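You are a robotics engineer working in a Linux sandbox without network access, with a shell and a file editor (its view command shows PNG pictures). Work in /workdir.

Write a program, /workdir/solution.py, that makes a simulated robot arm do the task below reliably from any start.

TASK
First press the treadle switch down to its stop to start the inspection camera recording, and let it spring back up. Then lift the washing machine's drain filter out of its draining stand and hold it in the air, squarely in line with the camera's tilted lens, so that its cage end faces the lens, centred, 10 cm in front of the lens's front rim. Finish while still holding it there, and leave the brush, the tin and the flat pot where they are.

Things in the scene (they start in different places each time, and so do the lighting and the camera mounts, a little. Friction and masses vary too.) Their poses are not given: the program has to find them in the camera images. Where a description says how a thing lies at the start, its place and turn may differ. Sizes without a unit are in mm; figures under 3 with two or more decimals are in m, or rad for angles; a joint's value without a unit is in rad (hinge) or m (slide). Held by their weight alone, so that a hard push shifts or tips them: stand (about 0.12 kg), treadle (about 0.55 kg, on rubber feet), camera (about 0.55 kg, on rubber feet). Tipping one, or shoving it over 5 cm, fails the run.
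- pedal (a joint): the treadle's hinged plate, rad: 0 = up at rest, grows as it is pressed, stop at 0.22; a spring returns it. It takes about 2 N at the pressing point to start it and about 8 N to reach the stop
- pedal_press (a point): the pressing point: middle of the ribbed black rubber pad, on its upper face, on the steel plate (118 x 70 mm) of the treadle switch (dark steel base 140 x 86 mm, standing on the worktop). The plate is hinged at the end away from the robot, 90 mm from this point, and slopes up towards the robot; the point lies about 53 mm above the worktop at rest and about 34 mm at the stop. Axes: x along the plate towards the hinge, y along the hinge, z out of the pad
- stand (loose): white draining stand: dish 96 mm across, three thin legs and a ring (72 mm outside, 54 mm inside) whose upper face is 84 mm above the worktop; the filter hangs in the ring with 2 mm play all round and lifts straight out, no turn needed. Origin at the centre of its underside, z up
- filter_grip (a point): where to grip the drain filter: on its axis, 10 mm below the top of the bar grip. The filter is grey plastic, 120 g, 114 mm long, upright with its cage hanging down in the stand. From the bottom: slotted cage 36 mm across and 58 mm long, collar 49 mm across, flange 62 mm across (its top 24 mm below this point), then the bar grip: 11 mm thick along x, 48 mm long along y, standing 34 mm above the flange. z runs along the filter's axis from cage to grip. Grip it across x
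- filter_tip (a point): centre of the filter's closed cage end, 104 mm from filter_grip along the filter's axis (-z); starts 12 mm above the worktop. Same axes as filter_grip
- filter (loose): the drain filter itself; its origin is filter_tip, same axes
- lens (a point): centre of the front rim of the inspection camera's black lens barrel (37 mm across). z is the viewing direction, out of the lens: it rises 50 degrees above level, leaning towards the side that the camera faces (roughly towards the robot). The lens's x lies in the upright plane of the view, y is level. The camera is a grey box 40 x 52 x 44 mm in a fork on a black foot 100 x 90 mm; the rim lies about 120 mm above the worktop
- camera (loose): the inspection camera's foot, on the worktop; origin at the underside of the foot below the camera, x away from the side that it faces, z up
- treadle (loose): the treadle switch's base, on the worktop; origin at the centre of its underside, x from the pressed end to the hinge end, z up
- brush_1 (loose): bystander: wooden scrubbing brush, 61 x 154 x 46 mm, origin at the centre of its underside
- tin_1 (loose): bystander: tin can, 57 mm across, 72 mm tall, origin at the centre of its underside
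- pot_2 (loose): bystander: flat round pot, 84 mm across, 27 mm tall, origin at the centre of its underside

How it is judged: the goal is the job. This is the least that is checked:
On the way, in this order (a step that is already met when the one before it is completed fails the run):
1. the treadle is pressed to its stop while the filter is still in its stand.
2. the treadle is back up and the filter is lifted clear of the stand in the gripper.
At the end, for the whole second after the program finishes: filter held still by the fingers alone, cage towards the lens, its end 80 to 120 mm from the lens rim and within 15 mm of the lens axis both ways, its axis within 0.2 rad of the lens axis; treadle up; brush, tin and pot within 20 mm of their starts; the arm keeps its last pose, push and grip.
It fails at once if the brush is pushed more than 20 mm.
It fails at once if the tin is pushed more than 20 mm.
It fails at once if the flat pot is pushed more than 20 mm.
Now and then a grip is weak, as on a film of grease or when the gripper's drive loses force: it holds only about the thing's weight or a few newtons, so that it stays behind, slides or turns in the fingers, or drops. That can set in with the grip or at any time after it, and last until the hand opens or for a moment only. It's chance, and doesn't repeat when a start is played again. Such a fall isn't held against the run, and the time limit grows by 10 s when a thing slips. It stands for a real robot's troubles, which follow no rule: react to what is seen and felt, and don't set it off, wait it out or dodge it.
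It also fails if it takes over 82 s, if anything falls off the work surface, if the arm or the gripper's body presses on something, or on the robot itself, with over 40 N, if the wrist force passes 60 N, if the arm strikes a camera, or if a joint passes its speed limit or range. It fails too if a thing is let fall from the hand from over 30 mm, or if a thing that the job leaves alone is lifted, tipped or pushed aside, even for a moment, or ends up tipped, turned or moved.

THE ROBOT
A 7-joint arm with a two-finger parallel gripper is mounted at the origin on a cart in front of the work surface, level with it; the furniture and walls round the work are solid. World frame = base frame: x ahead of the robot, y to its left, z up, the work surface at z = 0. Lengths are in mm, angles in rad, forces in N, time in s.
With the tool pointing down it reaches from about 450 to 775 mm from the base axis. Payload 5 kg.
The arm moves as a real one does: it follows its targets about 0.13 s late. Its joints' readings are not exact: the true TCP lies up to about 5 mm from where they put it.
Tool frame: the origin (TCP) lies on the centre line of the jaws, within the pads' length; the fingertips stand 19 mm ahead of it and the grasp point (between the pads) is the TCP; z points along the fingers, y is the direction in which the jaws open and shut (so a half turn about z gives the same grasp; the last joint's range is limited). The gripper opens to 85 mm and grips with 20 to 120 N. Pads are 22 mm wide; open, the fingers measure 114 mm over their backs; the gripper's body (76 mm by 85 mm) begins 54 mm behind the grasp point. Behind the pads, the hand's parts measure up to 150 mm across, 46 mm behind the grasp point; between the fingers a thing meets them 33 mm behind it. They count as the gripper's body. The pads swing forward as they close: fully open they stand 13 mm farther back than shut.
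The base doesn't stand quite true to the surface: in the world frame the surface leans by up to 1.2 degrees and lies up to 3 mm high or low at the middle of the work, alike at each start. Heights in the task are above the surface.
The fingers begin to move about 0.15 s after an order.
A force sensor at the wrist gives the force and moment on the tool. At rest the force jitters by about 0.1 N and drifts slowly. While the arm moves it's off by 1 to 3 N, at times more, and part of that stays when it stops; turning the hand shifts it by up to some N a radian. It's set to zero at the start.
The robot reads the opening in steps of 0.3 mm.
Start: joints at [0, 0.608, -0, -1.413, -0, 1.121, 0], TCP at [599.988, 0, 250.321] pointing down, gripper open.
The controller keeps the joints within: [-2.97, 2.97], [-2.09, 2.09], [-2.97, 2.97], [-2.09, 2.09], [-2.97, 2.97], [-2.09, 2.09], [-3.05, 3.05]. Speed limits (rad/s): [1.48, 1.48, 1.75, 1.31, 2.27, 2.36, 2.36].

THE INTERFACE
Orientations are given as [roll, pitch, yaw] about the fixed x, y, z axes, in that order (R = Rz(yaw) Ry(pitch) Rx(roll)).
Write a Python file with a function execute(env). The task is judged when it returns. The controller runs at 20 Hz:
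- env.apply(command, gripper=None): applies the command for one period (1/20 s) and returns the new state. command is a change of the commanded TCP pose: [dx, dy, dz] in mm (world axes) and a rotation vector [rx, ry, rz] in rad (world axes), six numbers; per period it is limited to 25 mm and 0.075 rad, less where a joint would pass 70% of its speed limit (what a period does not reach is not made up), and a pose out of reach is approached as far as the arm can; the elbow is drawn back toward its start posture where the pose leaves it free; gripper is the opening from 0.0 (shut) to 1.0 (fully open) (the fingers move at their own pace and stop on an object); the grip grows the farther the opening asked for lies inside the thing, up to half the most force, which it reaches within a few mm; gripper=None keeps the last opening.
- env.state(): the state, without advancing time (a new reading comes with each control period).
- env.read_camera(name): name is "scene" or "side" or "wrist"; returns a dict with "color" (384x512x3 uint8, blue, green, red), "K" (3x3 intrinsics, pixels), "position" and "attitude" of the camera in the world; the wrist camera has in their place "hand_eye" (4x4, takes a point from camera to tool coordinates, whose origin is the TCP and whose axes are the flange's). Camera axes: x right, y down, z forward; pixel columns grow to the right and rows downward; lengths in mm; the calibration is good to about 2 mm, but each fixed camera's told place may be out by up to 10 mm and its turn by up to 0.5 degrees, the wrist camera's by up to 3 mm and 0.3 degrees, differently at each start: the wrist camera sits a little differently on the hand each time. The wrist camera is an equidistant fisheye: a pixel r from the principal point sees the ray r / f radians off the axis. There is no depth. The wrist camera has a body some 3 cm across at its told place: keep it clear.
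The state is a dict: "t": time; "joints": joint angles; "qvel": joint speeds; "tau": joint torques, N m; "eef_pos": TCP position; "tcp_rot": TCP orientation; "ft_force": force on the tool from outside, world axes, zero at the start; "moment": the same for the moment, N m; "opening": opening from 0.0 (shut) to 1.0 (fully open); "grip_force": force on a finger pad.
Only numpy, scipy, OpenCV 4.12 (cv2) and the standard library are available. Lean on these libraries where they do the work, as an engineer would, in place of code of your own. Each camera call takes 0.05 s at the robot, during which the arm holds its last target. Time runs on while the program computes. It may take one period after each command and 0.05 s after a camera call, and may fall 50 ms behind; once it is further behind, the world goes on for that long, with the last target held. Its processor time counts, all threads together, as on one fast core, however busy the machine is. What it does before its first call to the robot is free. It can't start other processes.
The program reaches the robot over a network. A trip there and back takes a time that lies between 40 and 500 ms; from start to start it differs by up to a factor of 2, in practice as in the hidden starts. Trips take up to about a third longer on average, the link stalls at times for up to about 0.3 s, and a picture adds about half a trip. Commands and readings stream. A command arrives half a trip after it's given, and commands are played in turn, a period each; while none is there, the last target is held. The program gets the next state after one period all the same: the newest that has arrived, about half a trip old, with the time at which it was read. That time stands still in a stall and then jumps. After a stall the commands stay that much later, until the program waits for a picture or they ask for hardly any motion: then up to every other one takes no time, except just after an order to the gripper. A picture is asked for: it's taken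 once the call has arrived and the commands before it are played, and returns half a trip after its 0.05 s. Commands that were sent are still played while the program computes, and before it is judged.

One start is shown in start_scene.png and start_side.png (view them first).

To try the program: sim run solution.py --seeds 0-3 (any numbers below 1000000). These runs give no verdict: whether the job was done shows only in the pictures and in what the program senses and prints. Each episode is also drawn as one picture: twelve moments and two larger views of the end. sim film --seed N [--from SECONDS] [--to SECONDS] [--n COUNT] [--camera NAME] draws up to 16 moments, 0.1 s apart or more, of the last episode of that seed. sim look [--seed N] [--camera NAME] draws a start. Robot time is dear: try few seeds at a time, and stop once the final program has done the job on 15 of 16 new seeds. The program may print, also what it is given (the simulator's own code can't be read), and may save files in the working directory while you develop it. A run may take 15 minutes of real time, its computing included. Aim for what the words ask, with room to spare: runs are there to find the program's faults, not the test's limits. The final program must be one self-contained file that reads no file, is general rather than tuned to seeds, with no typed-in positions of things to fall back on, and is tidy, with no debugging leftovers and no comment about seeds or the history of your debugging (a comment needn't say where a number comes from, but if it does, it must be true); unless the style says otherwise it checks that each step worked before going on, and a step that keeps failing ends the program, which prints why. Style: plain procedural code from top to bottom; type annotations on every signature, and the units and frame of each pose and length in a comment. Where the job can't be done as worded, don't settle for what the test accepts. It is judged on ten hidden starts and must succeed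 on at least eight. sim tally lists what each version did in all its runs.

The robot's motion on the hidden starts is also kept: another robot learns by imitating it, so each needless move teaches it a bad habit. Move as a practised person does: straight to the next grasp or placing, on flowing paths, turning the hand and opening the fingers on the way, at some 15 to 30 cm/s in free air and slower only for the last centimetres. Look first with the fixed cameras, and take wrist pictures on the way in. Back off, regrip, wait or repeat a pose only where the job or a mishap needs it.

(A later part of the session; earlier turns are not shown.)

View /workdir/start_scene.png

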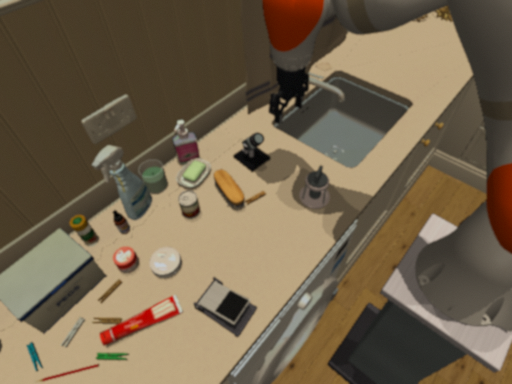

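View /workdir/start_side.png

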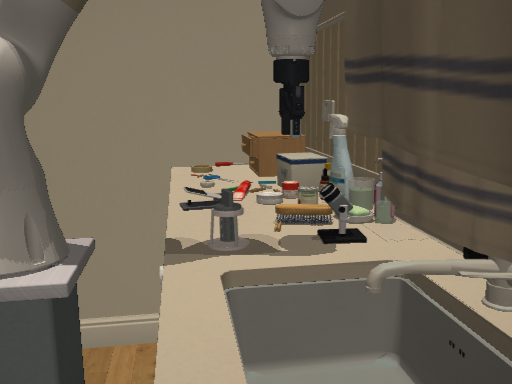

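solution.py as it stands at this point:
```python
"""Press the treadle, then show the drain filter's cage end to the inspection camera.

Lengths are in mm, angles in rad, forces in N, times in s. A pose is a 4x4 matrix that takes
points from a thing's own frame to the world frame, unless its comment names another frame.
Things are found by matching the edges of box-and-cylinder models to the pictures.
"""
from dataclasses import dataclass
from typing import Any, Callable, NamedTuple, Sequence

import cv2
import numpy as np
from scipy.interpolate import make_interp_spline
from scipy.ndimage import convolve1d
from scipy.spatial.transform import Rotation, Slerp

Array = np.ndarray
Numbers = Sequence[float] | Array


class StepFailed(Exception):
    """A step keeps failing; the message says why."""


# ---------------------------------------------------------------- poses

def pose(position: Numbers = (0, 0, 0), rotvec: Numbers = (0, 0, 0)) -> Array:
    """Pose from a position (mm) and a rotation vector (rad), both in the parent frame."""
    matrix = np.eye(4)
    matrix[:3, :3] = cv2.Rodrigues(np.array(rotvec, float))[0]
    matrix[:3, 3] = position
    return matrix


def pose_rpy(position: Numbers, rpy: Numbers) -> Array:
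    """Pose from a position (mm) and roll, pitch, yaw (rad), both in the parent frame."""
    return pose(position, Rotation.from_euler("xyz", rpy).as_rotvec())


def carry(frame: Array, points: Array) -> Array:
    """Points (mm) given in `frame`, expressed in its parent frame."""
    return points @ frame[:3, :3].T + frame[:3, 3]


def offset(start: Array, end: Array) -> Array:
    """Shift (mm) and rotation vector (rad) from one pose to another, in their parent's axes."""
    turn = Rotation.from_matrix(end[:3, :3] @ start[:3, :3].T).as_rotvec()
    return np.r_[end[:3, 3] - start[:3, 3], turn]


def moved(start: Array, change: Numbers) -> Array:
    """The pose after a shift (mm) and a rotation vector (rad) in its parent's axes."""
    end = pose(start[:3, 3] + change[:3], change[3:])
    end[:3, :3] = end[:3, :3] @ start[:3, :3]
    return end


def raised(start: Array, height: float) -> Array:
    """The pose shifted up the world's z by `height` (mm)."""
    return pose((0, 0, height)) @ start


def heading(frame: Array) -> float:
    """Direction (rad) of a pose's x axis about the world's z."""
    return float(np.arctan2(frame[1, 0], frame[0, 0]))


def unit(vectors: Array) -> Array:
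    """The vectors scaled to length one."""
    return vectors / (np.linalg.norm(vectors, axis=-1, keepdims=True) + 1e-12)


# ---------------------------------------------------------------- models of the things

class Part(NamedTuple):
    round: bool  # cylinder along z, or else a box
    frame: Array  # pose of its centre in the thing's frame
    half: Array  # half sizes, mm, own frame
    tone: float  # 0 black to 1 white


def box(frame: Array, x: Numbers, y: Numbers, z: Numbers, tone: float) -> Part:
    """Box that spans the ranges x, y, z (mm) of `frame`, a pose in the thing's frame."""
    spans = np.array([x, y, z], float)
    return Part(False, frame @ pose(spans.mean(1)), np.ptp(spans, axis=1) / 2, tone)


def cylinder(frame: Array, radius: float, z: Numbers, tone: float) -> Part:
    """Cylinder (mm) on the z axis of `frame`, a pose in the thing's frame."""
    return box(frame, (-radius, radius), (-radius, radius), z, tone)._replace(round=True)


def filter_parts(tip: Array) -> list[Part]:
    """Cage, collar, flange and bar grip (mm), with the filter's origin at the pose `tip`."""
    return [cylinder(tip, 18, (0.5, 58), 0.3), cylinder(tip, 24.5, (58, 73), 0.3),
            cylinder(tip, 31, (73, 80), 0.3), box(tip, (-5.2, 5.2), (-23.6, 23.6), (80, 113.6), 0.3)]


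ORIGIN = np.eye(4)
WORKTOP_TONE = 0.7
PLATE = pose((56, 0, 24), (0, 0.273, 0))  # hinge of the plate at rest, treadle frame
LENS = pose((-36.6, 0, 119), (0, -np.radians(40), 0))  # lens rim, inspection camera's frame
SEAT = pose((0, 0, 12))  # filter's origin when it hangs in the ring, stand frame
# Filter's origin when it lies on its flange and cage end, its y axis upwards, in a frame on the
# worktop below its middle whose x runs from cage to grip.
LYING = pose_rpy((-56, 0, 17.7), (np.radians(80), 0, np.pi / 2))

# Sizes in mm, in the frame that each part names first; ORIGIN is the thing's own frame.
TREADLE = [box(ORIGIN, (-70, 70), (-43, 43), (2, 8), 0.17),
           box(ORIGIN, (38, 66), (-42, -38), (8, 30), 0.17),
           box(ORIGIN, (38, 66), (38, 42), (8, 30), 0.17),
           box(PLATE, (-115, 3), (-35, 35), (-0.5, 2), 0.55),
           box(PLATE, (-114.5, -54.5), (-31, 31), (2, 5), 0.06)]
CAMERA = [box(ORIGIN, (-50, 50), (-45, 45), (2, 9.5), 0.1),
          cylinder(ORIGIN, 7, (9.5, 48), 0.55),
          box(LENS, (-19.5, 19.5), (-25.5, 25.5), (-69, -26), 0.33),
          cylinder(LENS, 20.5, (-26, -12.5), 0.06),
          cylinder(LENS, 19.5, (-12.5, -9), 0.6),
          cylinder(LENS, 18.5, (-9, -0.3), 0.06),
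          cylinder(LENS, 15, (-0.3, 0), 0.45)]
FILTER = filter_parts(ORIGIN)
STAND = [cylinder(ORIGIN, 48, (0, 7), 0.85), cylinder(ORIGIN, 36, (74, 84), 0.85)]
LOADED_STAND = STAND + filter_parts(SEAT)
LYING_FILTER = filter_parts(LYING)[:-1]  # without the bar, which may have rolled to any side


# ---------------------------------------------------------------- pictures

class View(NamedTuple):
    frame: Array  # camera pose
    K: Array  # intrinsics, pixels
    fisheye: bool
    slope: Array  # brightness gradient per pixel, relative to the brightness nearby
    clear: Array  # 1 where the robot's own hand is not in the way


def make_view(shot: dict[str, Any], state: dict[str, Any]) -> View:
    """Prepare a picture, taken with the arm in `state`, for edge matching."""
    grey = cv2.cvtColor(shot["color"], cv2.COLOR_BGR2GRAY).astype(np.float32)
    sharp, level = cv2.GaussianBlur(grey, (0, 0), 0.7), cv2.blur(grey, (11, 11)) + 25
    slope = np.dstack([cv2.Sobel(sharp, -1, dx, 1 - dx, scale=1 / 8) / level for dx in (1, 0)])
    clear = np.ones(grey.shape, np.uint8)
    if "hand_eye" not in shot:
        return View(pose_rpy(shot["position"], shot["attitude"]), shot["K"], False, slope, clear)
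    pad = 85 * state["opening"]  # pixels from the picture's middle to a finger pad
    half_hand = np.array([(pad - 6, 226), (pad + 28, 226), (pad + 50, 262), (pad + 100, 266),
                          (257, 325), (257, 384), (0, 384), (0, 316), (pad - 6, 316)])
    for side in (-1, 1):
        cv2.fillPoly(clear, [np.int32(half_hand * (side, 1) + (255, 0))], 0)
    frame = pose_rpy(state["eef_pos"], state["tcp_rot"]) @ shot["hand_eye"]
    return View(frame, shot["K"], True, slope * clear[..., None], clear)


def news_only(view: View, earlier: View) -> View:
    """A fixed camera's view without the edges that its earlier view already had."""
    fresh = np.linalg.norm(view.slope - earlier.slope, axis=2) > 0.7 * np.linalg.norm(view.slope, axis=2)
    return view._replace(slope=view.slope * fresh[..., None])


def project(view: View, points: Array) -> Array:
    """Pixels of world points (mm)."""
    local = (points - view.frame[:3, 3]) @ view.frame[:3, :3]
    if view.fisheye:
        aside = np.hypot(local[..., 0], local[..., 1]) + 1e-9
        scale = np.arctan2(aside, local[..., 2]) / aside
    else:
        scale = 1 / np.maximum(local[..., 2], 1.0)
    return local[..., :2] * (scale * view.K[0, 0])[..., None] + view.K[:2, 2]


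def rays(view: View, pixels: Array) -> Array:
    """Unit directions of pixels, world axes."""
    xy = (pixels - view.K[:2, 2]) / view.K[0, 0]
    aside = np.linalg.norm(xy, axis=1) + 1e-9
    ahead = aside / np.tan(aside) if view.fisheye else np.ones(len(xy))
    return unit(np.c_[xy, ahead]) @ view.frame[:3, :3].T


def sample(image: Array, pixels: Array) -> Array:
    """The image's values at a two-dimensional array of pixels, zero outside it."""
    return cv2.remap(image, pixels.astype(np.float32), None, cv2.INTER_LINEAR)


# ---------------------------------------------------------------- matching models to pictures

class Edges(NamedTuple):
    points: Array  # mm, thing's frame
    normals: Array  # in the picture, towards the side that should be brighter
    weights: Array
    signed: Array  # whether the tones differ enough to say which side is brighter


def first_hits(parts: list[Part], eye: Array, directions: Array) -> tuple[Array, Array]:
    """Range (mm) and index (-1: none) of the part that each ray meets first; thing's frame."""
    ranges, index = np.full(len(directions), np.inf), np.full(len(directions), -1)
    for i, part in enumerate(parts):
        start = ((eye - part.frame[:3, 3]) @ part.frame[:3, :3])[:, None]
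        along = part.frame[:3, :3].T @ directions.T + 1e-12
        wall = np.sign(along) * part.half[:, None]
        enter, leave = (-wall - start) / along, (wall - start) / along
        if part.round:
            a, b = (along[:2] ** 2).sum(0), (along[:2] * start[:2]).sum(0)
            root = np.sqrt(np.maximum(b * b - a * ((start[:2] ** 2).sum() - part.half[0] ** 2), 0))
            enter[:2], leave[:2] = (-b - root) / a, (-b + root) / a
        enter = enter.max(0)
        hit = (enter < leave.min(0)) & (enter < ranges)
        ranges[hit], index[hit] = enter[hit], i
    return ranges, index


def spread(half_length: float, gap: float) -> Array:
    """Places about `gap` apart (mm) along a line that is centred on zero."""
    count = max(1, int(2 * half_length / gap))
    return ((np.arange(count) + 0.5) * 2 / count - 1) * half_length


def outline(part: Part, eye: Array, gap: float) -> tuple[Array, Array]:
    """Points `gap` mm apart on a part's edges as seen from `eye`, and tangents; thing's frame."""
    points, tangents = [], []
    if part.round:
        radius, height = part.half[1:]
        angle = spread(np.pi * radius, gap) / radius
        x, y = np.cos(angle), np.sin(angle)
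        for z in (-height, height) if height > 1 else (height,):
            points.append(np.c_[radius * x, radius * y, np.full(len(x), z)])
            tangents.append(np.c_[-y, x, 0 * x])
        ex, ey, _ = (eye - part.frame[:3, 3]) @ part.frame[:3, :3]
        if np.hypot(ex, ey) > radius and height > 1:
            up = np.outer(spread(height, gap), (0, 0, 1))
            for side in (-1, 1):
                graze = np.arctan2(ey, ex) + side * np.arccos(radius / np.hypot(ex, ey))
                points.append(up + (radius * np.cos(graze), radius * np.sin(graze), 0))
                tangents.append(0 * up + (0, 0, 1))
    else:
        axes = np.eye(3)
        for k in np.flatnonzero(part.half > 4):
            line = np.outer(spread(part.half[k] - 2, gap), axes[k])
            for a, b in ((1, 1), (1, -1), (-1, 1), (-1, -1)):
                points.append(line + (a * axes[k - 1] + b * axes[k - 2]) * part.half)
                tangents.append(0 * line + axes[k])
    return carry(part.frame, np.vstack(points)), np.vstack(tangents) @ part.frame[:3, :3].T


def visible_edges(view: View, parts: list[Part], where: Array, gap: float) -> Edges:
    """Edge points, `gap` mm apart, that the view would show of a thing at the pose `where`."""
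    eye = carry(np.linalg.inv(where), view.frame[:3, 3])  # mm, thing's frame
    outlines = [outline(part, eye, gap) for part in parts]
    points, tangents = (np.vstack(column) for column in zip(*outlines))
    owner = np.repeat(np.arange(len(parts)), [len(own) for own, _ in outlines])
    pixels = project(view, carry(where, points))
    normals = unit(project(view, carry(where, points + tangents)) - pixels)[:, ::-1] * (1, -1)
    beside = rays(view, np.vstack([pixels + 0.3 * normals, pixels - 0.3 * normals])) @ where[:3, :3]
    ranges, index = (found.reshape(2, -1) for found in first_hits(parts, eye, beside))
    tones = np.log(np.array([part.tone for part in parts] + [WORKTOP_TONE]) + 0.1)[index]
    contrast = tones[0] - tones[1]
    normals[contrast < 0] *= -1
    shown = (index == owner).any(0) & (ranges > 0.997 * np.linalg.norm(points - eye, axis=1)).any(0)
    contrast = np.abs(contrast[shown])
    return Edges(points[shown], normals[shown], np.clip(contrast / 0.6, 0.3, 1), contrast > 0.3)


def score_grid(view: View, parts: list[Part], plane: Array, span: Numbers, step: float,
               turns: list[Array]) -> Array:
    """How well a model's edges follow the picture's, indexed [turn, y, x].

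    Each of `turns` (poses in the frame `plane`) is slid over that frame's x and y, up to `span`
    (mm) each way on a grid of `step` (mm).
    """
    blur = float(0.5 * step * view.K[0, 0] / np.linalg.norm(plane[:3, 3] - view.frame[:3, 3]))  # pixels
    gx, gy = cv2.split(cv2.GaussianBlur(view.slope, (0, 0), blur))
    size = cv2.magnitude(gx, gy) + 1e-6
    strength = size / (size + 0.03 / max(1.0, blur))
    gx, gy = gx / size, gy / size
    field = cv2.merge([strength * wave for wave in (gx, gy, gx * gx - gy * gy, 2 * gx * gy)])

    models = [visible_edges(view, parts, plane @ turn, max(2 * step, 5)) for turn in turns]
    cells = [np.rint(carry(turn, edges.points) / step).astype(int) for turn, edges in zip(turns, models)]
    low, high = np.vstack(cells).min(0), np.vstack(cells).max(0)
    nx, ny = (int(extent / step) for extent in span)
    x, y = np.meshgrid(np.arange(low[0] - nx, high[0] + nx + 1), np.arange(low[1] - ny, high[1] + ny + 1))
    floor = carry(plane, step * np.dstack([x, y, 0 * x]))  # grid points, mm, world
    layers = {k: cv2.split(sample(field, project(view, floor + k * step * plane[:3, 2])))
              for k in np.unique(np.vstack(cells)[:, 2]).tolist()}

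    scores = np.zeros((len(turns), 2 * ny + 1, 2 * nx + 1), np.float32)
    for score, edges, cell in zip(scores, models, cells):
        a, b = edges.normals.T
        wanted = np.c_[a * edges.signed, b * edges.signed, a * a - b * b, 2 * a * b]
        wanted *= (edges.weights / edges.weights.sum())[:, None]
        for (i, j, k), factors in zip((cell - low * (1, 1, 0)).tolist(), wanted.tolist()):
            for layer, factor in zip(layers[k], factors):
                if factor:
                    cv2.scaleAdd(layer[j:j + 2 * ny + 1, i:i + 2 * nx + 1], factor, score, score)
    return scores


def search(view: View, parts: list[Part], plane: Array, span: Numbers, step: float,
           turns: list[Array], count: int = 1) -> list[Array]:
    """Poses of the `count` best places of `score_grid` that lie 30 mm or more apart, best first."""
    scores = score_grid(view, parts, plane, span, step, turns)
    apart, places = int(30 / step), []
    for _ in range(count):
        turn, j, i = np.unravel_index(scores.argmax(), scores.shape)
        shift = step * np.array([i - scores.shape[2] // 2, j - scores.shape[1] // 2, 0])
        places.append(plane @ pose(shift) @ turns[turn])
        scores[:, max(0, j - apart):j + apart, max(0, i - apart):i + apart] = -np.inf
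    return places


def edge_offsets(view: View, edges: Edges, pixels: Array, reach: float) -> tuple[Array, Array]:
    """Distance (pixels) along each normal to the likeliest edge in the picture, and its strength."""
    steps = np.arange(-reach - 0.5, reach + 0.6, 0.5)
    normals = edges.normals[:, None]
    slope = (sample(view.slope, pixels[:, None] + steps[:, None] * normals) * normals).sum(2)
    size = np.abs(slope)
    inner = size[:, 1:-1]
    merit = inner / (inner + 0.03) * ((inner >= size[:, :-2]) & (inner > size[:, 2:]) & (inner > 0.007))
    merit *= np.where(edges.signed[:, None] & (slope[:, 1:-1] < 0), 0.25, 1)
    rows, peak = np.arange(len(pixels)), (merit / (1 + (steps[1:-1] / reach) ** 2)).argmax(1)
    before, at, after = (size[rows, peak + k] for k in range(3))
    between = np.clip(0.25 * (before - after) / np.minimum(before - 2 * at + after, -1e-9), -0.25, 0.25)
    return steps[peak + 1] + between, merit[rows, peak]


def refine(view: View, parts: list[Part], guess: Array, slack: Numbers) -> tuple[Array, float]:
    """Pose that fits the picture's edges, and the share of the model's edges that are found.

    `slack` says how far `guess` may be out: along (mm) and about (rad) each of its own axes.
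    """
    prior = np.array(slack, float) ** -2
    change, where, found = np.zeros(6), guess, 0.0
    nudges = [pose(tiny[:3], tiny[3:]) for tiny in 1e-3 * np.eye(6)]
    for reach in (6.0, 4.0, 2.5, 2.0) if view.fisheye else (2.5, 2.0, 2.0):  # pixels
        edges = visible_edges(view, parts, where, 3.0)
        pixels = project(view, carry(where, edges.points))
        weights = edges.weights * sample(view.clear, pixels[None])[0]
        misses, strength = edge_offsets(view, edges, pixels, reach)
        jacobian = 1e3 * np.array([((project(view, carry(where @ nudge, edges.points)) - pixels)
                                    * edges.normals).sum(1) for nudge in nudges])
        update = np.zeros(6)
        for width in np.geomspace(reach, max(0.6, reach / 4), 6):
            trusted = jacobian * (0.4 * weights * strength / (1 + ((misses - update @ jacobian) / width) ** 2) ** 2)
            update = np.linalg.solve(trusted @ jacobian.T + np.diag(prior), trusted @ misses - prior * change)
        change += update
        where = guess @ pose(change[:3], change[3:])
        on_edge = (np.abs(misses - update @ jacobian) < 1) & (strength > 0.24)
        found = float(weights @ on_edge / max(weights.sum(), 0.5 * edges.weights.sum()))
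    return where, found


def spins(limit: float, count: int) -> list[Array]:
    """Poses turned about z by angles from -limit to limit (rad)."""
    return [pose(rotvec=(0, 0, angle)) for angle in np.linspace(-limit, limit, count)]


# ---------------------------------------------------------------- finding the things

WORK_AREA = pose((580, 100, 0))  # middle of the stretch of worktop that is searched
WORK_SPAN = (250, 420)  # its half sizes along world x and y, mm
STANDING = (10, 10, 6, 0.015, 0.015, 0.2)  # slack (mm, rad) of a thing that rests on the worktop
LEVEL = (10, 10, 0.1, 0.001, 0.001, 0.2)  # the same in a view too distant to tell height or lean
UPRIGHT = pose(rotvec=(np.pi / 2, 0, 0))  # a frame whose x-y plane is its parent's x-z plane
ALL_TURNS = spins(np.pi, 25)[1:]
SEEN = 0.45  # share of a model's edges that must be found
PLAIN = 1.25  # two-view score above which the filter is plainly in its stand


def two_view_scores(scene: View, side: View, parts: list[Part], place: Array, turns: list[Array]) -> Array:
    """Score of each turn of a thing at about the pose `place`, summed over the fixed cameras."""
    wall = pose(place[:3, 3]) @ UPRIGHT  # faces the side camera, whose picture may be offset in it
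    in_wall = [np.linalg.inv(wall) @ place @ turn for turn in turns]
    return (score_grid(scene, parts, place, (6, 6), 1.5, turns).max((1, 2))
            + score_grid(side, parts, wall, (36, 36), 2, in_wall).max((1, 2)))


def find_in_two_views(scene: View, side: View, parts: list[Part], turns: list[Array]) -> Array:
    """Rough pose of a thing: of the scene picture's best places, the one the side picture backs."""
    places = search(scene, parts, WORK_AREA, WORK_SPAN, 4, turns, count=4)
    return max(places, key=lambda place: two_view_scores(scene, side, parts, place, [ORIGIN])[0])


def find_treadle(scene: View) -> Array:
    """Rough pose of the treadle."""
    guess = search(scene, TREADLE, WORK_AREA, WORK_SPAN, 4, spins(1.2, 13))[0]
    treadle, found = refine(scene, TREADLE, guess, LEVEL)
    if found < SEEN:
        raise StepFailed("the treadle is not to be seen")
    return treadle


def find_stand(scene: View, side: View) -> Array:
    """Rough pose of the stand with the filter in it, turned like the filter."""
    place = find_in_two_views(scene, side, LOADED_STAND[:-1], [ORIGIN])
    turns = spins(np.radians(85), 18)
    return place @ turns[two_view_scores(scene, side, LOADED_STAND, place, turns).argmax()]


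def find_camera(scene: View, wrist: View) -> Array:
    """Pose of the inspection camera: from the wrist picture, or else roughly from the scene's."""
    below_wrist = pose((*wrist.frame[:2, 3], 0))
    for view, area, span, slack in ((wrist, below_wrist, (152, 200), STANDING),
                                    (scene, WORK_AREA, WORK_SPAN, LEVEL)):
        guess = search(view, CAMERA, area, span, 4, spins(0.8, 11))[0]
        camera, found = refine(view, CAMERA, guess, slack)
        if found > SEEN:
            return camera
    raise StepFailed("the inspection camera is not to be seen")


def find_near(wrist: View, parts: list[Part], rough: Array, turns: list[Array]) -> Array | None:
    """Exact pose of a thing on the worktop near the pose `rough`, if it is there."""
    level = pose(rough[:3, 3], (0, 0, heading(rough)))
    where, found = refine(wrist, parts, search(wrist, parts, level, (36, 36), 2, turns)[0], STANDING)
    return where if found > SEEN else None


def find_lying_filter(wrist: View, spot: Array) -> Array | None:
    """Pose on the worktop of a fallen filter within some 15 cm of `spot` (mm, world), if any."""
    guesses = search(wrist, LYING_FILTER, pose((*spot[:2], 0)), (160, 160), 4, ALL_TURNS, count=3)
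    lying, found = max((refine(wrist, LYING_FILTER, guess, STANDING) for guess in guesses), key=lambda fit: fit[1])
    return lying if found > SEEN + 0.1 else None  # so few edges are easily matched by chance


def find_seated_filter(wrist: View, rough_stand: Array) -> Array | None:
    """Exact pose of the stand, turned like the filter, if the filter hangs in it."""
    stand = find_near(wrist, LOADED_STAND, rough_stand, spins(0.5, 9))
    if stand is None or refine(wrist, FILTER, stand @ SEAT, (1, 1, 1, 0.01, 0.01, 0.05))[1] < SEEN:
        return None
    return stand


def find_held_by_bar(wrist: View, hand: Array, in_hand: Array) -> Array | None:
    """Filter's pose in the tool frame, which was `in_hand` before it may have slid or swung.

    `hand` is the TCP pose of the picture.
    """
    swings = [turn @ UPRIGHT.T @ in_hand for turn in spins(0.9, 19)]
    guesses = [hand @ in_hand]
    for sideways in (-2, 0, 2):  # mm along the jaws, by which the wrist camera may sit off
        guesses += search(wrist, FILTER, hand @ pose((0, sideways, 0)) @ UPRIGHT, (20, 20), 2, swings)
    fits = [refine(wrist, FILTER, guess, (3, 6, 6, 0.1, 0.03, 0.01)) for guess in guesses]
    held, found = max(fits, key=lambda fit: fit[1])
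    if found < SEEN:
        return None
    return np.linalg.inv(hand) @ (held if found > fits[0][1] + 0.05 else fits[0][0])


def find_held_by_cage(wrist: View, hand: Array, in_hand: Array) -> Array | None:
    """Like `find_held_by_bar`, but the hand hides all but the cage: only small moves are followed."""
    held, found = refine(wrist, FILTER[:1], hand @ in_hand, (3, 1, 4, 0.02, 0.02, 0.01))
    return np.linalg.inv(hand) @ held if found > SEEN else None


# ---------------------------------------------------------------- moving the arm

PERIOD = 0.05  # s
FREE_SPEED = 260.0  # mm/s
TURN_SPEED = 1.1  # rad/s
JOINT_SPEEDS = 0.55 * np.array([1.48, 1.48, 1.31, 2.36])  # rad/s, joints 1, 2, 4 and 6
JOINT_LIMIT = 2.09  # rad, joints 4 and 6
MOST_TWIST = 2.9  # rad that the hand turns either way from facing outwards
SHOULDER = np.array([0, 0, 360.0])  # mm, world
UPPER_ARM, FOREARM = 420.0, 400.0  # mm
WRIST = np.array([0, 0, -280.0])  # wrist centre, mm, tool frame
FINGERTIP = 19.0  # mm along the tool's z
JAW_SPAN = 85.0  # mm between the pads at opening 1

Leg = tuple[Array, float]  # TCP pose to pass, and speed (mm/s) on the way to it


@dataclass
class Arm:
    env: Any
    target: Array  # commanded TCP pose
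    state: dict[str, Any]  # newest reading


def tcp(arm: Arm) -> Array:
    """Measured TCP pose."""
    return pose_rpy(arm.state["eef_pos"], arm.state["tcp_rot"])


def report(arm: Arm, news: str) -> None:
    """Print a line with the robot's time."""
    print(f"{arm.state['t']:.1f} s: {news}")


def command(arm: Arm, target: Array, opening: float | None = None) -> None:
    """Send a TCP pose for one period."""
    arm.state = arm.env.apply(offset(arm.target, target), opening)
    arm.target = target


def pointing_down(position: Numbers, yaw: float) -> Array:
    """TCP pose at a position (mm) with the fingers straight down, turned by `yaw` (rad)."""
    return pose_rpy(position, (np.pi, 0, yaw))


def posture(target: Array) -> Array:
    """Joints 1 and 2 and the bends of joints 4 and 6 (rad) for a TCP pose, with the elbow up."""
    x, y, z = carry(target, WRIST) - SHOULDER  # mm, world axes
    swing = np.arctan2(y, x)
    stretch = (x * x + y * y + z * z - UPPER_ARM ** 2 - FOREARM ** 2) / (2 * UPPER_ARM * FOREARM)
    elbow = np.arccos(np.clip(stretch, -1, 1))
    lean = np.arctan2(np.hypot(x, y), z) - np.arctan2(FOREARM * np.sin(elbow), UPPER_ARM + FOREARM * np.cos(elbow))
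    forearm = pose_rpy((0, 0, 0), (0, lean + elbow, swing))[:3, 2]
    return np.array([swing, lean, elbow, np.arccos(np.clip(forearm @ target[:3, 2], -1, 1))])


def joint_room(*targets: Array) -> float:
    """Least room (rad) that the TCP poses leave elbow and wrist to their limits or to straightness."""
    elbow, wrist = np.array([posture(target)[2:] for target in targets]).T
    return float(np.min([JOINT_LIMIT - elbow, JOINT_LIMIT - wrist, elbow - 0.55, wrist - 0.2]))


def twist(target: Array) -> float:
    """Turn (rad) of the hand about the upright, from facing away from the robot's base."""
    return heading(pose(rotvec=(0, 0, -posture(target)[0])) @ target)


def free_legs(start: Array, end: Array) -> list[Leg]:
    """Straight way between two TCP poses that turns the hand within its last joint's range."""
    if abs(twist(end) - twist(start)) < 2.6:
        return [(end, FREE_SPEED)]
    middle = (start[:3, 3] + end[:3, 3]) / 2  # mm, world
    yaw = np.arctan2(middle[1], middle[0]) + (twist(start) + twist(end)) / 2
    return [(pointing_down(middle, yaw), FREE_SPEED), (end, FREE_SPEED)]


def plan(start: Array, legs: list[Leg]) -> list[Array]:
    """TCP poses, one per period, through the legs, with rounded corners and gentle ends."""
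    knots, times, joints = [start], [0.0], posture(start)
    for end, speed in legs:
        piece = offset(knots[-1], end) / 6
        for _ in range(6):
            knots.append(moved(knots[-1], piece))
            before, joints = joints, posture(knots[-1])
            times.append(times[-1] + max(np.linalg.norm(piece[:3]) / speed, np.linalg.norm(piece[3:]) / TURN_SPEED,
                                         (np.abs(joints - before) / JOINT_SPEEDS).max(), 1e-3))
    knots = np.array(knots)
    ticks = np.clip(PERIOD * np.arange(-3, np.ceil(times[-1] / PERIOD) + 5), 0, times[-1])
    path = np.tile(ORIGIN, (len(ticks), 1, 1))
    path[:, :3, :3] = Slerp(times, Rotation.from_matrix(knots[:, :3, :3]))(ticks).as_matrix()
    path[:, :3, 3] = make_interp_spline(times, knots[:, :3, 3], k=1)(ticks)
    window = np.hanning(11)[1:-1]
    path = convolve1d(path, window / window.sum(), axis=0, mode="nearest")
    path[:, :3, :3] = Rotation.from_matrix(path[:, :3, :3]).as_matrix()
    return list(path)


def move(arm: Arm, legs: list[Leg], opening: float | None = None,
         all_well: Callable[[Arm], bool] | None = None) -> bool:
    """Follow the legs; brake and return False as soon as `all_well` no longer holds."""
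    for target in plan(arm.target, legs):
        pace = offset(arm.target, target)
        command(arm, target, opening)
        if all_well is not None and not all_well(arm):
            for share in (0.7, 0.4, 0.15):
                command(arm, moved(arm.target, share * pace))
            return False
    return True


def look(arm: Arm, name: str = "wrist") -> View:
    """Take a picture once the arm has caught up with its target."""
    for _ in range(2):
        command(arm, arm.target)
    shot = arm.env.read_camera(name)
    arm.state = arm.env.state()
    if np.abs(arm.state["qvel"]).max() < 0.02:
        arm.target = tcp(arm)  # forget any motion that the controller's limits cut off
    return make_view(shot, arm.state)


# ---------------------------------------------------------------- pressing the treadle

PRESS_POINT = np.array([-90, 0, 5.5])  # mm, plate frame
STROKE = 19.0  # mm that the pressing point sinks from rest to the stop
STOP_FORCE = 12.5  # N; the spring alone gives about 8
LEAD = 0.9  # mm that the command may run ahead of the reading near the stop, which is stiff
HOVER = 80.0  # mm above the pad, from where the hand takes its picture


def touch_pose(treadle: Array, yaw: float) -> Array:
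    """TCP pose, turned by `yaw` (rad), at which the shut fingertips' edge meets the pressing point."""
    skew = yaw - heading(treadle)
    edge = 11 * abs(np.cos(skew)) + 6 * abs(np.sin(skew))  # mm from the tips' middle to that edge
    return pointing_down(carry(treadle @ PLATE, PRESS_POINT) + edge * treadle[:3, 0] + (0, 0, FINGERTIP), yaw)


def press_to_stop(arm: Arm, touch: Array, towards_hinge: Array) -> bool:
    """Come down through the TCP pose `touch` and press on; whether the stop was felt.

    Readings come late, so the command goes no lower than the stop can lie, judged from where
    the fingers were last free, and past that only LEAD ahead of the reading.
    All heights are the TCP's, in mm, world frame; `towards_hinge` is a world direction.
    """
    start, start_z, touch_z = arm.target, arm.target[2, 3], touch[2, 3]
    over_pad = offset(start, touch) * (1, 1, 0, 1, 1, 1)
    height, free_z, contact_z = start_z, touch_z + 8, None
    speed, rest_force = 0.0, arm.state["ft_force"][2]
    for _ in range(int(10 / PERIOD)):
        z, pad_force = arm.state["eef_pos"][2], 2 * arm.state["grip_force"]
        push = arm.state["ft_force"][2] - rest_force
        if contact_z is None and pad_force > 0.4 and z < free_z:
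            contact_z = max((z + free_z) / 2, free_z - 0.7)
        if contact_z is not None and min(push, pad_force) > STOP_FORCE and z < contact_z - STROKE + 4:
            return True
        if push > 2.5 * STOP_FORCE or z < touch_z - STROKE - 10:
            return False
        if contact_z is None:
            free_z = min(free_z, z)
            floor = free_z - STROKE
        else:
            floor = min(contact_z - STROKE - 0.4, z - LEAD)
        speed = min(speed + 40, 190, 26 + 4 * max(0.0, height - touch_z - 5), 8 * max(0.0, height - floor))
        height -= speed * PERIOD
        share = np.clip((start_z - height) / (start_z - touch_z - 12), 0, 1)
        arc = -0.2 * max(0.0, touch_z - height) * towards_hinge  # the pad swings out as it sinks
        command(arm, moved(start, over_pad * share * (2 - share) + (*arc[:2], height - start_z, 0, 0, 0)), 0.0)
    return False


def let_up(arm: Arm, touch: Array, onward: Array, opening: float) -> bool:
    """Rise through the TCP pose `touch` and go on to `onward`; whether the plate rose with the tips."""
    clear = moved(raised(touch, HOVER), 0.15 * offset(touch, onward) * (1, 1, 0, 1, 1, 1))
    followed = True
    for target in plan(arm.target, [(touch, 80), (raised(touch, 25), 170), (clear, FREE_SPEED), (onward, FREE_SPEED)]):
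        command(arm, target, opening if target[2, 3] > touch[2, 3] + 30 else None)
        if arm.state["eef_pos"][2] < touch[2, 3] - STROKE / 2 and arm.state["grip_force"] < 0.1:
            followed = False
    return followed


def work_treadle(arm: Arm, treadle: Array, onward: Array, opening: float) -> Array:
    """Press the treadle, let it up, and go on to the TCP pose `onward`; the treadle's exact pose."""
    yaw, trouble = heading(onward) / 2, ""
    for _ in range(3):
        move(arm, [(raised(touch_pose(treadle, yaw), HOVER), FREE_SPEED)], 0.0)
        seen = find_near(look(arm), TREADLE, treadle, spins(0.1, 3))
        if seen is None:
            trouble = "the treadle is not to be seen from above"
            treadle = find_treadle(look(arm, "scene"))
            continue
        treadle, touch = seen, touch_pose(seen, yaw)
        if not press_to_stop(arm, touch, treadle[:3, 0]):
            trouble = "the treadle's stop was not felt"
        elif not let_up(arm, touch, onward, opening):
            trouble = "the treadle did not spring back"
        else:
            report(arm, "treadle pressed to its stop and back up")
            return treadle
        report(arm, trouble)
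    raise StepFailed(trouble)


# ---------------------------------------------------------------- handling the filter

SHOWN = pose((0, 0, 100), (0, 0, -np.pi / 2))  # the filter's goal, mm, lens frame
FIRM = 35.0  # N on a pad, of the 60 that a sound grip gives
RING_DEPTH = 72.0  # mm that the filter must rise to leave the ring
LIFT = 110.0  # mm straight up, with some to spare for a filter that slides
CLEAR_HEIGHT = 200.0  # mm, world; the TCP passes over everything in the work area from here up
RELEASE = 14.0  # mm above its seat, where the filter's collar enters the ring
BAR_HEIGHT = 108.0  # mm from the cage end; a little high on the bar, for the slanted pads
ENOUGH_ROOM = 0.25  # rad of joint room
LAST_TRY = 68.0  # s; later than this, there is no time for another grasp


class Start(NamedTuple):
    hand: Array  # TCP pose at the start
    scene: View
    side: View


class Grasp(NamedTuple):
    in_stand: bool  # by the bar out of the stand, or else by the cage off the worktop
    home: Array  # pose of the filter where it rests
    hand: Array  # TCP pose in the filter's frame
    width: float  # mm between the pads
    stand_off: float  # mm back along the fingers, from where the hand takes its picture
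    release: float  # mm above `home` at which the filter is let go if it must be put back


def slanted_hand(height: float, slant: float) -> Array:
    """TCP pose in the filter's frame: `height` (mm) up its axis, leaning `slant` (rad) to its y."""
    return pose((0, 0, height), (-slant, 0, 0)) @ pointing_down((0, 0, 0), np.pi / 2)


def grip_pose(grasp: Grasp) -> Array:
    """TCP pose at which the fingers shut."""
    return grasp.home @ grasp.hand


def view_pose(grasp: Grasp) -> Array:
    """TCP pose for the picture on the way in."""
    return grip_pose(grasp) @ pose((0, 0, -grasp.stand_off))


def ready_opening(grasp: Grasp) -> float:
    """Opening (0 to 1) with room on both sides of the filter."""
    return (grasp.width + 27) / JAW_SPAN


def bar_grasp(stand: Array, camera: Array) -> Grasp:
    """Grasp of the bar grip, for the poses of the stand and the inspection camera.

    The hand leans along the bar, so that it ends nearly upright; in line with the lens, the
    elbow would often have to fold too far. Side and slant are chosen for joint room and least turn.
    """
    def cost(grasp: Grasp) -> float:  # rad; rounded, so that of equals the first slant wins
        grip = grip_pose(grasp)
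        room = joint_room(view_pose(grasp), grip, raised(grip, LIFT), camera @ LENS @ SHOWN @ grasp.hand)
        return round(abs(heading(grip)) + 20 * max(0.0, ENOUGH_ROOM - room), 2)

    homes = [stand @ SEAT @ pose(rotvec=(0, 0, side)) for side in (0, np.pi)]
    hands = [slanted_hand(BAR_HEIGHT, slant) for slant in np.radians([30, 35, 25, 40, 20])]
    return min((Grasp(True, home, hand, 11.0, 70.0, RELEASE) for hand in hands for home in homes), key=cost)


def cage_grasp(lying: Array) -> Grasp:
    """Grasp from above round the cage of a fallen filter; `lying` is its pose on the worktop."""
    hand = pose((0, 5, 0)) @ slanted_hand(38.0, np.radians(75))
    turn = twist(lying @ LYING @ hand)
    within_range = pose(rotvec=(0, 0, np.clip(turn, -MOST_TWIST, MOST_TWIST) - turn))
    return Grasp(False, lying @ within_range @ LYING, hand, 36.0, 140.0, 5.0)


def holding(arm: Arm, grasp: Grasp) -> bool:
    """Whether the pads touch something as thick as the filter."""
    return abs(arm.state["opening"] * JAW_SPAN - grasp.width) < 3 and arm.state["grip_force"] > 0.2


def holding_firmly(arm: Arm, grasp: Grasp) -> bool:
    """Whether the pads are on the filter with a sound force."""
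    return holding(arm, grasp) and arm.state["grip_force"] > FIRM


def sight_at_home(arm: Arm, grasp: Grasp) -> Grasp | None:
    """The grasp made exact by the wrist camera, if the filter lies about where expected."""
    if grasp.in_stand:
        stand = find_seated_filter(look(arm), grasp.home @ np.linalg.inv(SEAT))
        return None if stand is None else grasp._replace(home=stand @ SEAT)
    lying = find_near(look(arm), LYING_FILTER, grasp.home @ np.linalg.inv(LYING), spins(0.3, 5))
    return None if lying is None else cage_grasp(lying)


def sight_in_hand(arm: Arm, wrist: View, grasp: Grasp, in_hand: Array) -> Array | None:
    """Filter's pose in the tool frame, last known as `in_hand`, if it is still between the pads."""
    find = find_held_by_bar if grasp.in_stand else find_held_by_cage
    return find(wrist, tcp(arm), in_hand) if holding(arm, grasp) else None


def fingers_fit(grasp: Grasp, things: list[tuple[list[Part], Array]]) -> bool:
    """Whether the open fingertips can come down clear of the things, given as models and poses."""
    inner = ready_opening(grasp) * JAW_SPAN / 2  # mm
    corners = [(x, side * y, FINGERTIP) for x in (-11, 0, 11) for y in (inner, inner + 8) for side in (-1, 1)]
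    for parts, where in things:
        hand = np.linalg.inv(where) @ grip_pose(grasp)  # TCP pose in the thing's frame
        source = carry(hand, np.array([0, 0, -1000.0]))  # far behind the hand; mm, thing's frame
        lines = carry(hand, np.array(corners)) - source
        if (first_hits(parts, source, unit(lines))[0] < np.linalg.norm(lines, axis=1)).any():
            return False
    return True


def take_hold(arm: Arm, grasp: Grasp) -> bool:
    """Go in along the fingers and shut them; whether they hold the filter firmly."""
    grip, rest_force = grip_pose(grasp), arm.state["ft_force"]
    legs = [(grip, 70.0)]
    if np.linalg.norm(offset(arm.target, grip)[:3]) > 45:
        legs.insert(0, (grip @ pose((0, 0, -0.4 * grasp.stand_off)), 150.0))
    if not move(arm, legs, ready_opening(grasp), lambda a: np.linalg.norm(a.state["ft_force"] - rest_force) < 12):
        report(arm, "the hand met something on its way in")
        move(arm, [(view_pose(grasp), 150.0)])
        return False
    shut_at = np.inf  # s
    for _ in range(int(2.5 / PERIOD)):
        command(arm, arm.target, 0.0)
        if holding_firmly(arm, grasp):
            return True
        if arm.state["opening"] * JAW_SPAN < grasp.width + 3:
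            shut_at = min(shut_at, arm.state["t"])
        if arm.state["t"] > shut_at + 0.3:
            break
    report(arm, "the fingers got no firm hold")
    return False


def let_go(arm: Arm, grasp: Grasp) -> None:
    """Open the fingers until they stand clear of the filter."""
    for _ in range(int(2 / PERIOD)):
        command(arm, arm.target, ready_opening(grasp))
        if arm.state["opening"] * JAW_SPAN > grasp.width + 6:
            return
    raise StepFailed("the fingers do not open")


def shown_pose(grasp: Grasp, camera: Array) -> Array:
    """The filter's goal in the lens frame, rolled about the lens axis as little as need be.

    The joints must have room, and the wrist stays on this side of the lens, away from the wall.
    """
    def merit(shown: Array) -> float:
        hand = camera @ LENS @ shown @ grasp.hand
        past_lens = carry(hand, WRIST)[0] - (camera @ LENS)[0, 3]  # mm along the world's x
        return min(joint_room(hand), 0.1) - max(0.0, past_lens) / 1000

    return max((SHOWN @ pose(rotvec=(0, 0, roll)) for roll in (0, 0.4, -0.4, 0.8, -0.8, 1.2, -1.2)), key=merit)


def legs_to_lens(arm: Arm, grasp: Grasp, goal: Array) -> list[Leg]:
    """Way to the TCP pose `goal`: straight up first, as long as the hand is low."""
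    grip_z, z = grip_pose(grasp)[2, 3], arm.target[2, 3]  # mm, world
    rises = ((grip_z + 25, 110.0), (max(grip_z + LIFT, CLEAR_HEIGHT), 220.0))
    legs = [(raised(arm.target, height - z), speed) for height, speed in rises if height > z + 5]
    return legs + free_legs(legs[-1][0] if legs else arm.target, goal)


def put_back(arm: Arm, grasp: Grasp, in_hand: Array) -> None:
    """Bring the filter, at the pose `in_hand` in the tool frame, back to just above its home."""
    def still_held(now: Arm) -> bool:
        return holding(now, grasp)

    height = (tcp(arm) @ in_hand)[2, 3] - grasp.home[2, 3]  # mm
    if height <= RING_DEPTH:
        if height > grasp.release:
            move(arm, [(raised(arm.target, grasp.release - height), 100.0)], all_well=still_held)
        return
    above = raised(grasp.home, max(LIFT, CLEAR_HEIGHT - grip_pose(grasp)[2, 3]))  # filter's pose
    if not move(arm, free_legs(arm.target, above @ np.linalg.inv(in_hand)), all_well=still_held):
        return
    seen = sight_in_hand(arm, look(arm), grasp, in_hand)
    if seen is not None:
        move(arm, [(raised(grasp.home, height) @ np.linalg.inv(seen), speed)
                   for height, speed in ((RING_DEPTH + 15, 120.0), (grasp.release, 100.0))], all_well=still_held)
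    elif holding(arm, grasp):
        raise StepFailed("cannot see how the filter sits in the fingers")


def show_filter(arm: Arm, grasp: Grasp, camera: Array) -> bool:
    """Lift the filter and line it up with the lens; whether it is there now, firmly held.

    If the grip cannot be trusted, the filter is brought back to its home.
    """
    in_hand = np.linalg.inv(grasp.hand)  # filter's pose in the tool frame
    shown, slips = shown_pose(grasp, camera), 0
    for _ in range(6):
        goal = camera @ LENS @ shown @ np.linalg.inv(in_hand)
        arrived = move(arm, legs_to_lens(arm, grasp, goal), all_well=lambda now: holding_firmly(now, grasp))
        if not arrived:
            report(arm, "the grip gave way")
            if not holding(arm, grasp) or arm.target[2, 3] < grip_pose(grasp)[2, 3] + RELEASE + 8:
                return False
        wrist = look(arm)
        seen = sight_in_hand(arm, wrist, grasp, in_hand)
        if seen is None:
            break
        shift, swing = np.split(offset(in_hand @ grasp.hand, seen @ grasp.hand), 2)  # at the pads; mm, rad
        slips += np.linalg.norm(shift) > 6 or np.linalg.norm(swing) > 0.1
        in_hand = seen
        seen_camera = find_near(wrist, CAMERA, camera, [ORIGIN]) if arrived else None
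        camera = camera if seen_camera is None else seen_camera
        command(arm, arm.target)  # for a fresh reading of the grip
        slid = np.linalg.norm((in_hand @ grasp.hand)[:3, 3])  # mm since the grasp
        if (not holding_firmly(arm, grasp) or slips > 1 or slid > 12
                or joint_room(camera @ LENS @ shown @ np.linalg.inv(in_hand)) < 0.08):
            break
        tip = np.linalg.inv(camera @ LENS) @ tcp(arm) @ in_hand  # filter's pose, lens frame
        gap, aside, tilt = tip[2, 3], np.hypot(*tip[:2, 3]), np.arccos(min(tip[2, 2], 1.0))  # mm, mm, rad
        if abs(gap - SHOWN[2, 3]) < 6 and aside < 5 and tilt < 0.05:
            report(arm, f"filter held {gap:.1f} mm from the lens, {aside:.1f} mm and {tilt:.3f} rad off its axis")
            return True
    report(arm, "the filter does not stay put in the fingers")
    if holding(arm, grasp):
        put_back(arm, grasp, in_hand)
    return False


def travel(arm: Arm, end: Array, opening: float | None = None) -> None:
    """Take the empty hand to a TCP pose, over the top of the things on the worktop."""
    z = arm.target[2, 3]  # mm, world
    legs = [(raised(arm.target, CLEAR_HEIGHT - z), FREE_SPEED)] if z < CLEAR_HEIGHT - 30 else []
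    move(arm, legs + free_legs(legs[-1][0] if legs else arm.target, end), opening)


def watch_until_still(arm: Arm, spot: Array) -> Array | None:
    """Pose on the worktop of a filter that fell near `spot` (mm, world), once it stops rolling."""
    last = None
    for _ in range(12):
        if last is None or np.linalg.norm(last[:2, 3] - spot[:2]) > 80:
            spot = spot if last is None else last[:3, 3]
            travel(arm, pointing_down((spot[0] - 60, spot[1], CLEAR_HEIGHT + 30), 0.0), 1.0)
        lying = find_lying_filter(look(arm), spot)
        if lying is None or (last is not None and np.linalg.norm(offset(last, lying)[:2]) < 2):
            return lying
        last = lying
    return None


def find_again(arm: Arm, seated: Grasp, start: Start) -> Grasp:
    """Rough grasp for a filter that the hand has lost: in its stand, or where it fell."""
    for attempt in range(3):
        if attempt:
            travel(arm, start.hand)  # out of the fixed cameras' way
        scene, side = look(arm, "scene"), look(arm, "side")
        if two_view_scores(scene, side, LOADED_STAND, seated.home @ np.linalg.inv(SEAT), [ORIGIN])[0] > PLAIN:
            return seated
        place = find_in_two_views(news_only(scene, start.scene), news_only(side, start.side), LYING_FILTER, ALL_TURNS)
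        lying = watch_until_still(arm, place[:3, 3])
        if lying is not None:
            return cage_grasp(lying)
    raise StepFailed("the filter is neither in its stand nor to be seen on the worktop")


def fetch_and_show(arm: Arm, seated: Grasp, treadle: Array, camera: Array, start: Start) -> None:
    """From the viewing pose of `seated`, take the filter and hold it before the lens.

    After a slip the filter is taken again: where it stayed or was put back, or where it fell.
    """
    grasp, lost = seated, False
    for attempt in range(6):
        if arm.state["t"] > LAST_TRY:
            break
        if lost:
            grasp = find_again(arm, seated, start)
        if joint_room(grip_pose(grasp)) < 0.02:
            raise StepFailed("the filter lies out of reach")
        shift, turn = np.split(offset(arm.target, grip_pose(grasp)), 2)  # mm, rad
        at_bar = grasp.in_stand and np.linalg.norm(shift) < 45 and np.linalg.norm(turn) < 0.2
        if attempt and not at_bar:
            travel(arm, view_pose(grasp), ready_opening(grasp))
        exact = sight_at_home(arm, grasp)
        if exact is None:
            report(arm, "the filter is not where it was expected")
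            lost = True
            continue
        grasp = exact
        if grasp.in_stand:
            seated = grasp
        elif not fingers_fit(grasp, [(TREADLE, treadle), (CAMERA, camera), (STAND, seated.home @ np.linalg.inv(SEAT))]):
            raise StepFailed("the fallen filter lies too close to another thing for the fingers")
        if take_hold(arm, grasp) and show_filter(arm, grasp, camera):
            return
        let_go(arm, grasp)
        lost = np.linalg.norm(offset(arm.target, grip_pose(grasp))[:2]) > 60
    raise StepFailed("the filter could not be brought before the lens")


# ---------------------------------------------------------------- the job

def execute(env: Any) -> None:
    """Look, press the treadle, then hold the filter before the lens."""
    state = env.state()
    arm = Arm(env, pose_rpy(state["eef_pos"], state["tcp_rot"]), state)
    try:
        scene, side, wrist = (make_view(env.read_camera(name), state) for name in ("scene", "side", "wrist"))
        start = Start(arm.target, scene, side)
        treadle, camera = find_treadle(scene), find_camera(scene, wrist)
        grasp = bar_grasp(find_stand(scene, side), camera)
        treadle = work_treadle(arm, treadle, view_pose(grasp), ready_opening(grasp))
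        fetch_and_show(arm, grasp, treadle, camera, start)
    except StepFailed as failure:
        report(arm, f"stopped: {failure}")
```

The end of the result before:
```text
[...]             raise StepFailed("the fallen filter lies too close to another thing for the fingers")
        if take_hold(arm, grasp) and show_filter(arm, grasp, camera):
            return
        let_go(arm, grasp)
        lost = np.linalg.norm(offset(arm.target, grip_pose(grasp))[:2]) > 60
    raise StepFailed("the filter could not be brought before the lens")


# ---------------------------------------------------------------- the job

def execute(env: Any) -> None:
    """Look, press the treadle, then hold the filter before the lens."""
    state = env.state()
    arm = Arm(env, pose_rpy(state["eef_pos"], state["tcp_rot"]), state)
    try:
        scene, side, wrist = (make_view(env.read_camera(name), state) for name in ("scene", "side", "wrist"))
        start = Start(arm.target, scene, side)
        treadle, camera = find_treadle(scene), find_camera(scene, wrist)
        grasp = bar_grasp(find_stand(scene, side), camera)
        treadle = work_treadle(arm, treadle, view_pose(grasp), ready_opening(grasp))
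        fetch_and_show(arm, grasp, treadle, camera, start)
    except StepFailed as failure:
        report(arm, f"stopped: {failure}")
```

```bash
cd /workdir; python - <<'E'
s=open('solution.py').read()
def rep(a,b,n=1):
    global s
    assert s.count(a)==n,(s.count(a),a); s=s.replace(a,b)
rep("from dataclasses import dataclass\n","from dataclasses import dataclass\nfrom functools import partial\nfrom operator import itemgetter\n")
rep("key=lambda fit: fit[1]","key=itemgetter(1)",2)
rep("    return max(places, key=lambda place: two_view_scores(scene, side, parts, place, [ORIGIN])[0])","    return places[np.argmax([two_view_scores(scene, side, parts, place, [ORIGIN]) for place in places])]")
rep("all_well=lambda now: holding_firmly(now, grasp))","all_well=partial(holding_firmly, grasp=grasp))")
rep('''    def still_held(now: Arm) -> bool:
        return holding(now, grasp)

''','''    still_held = partial(holding, grasp=grasp)
''')
rep('''    grip, rest_force = grip_pose(grasp), arm.state["ft_force"]
''','''    grip, rest_force = grip_pose(grasp), arm.state["ft_force"]

    def unhindered(now: Arm) -> bool:
        return np.linalg.norm(now.state["ft_force"] - rest_force) < 12  # N

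''')
rep('''lambda a: np.linalg.norm(a.state["ft_force"] - rest_force) < 12):''','unhindered):')
rep('''        if joint_room(grip_pose(grasp)) < 0.02:
            raise StepFailed("the filter lies out of reach")''','''        if not grasp.in_stand and joint_room(grip_pose(grasp)) < 0.02:
            raise StepFailed("the fallen filter lies out of reach")''')
rep("the TCP passes over everything in the work area from here up","from here up the fingers clear stand, treadle, camera and bystanders")
rep('''def press_to_stop(arm: Arm, touch: Array, towards_hinge: Array) -> bool:''','''def press_to_stop(arm: Arm, touch: Array, towards_hinge: Array) -> bool:''')
rep('''    speed, rest_force = 0.0, arm.state["ft_force"][2]
''','''    speed, rest_force = 0.0, arm.state["ft_force"][2]  # mm/s, N
''')
rep('''        speed = min(speed + 40, 190,''','''        # Speed up gently, slow down for the pad, and ease onto the floor.
        speed = min(speed + 40, 190,''')
open('solution.py','w').write(s)
E
grep -c lambda solution.py; awk 'length>120' solution.py; md5sum solution.py; sim run solution.py --seeds 100-107
```

```text
0
4c16573b46d4a37981f0b209257dac71  solution.py
seed 100: ran (15.24 s, 0.64 s of it while the program computed)
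  peaks (forces smoothed over 0.04 s; joint_speed as a share of its limit): {'wrist_N': 22.84, 'joint_speed': 0.41}
  printed:
    8.5 s: treadle pressed to its stop and back up
    13.7 s: filter held 101.6 mm from the lens, 0.8 mm and 0.019 rad off its axis
seed 101: ran (18.53 s, 0.64 s of it while the program computed)
  peaks (forces smoothed over 0.04 s; joint_speed as a share of its limit): {'wrist_N': 23.56, 'joint_speed': 0.53}
  printed:
    8.8 s: treadle pressed to its stop and back up
    11.5 s: the grip gave way
    17.1 s: filter held 101.5 mm from the lens, 3.1 mm and 0.014 rad off its axis
seed 102: ran (19.67 s, 0.68 s of it while the program computed)
  peaks (forces smoothed over 0.04 s; joint_speed as a share of its limit): {'wrist_N': 21.71, 'joint_speed': 0.33}
  printed:
    9.1 s: treadle pressed to its stop and back up
    12.1 s: the grip gave way
    18.1 s: filter held 101.8 mm from the lens, 0.1 mm and 0.022 rad off its axis
seed 103: ran (16.22 s, 0.6 s of it while the program computed)
  peaks (forces smoothed over 0.04 s; joint_speed as a share of its limit): {'wrist_N': 21.55, 'joint_speed': 0.6}
  printed:
    8.3 s: treadle pressed to its stop and back up
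    14.7 s: filter held 102.0 mm from the lens, 1.7 mm and 0.015 rad off its axis
seed 104: ran (14.9 s, 0.57 s of it while the program computed)
  peaks (forces smoothed over 0.04 s; joint_speed as a share of its limit): {'wrist_N': 20.38, 'joint_speed': 0.29}
  printed:
    8.0 s: treadle pressed to its stop and back up
    13.4 s: filter held 102.9 mm from the lens, 1.3 mm and 0.022 rad off its axis
seed 105: ran (17.41 s, 0.55 s of it while the program computed)
  peaks (forces smoothed over 0.04 s; joint_speed as a share of its limit): {'wrist_N': 19.06, 'joint_speed': 0.34}
  printed:
    7.7 s: treadle pressed to its stop and back up
    10.4 s: the grip gave way
    15.9 s: filter held 103.0 mm from the lens, 2.7 mm and 0.013 rad off its axis
seed 106: ran (15.71 s, 0.53 s of it while the program computed)
  peaks (forces smoothed over 0.04 s; joint_speed as a share of its limit): {'wrist_N': 27.6, 'joint_speed': 0.53}
  printed:
    7.9 s: treadle pressed to its stop and back up
    14.1 s: filter held 101.6 mm from the lens, 2.3 mm and 0.019 rad off its axis
seed 107: ran (14.19 s, 0.57 s of it while the program computed)
  peaks (forces smoothed over 0.04 s; joint_speed as a share of its limit): {'wrist_N': 18.37, 'joint_speed': 0.29}
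  printed:
    7.5 s: treadle pressed to its stop and back up
    12.7 s: filter held 102.2 mm from the lens, 2.0 mm and 0.021 rad off its axis
seed 100 drawn, picture: /workdir/pics/film_67_100.png
seed 101 drawn, picture: /workdir/pics/film_67_101.png
seed 102 drawn, picture: /workdir/pics/film_67_102.png
seed 103 drawn, picture: /workdir/pics/film_67_103.png
seed 104 drawn, picture: /workdir/pics/film_67_104.png
seed 105 drawn, picture: /workdir/pics/film_67_105.png
seed 106 drawn, picture: /workdir/pics/film_67_106.png
seed 107 drawn, picture: /workdir/pics/film_67_107.png
8 run
```

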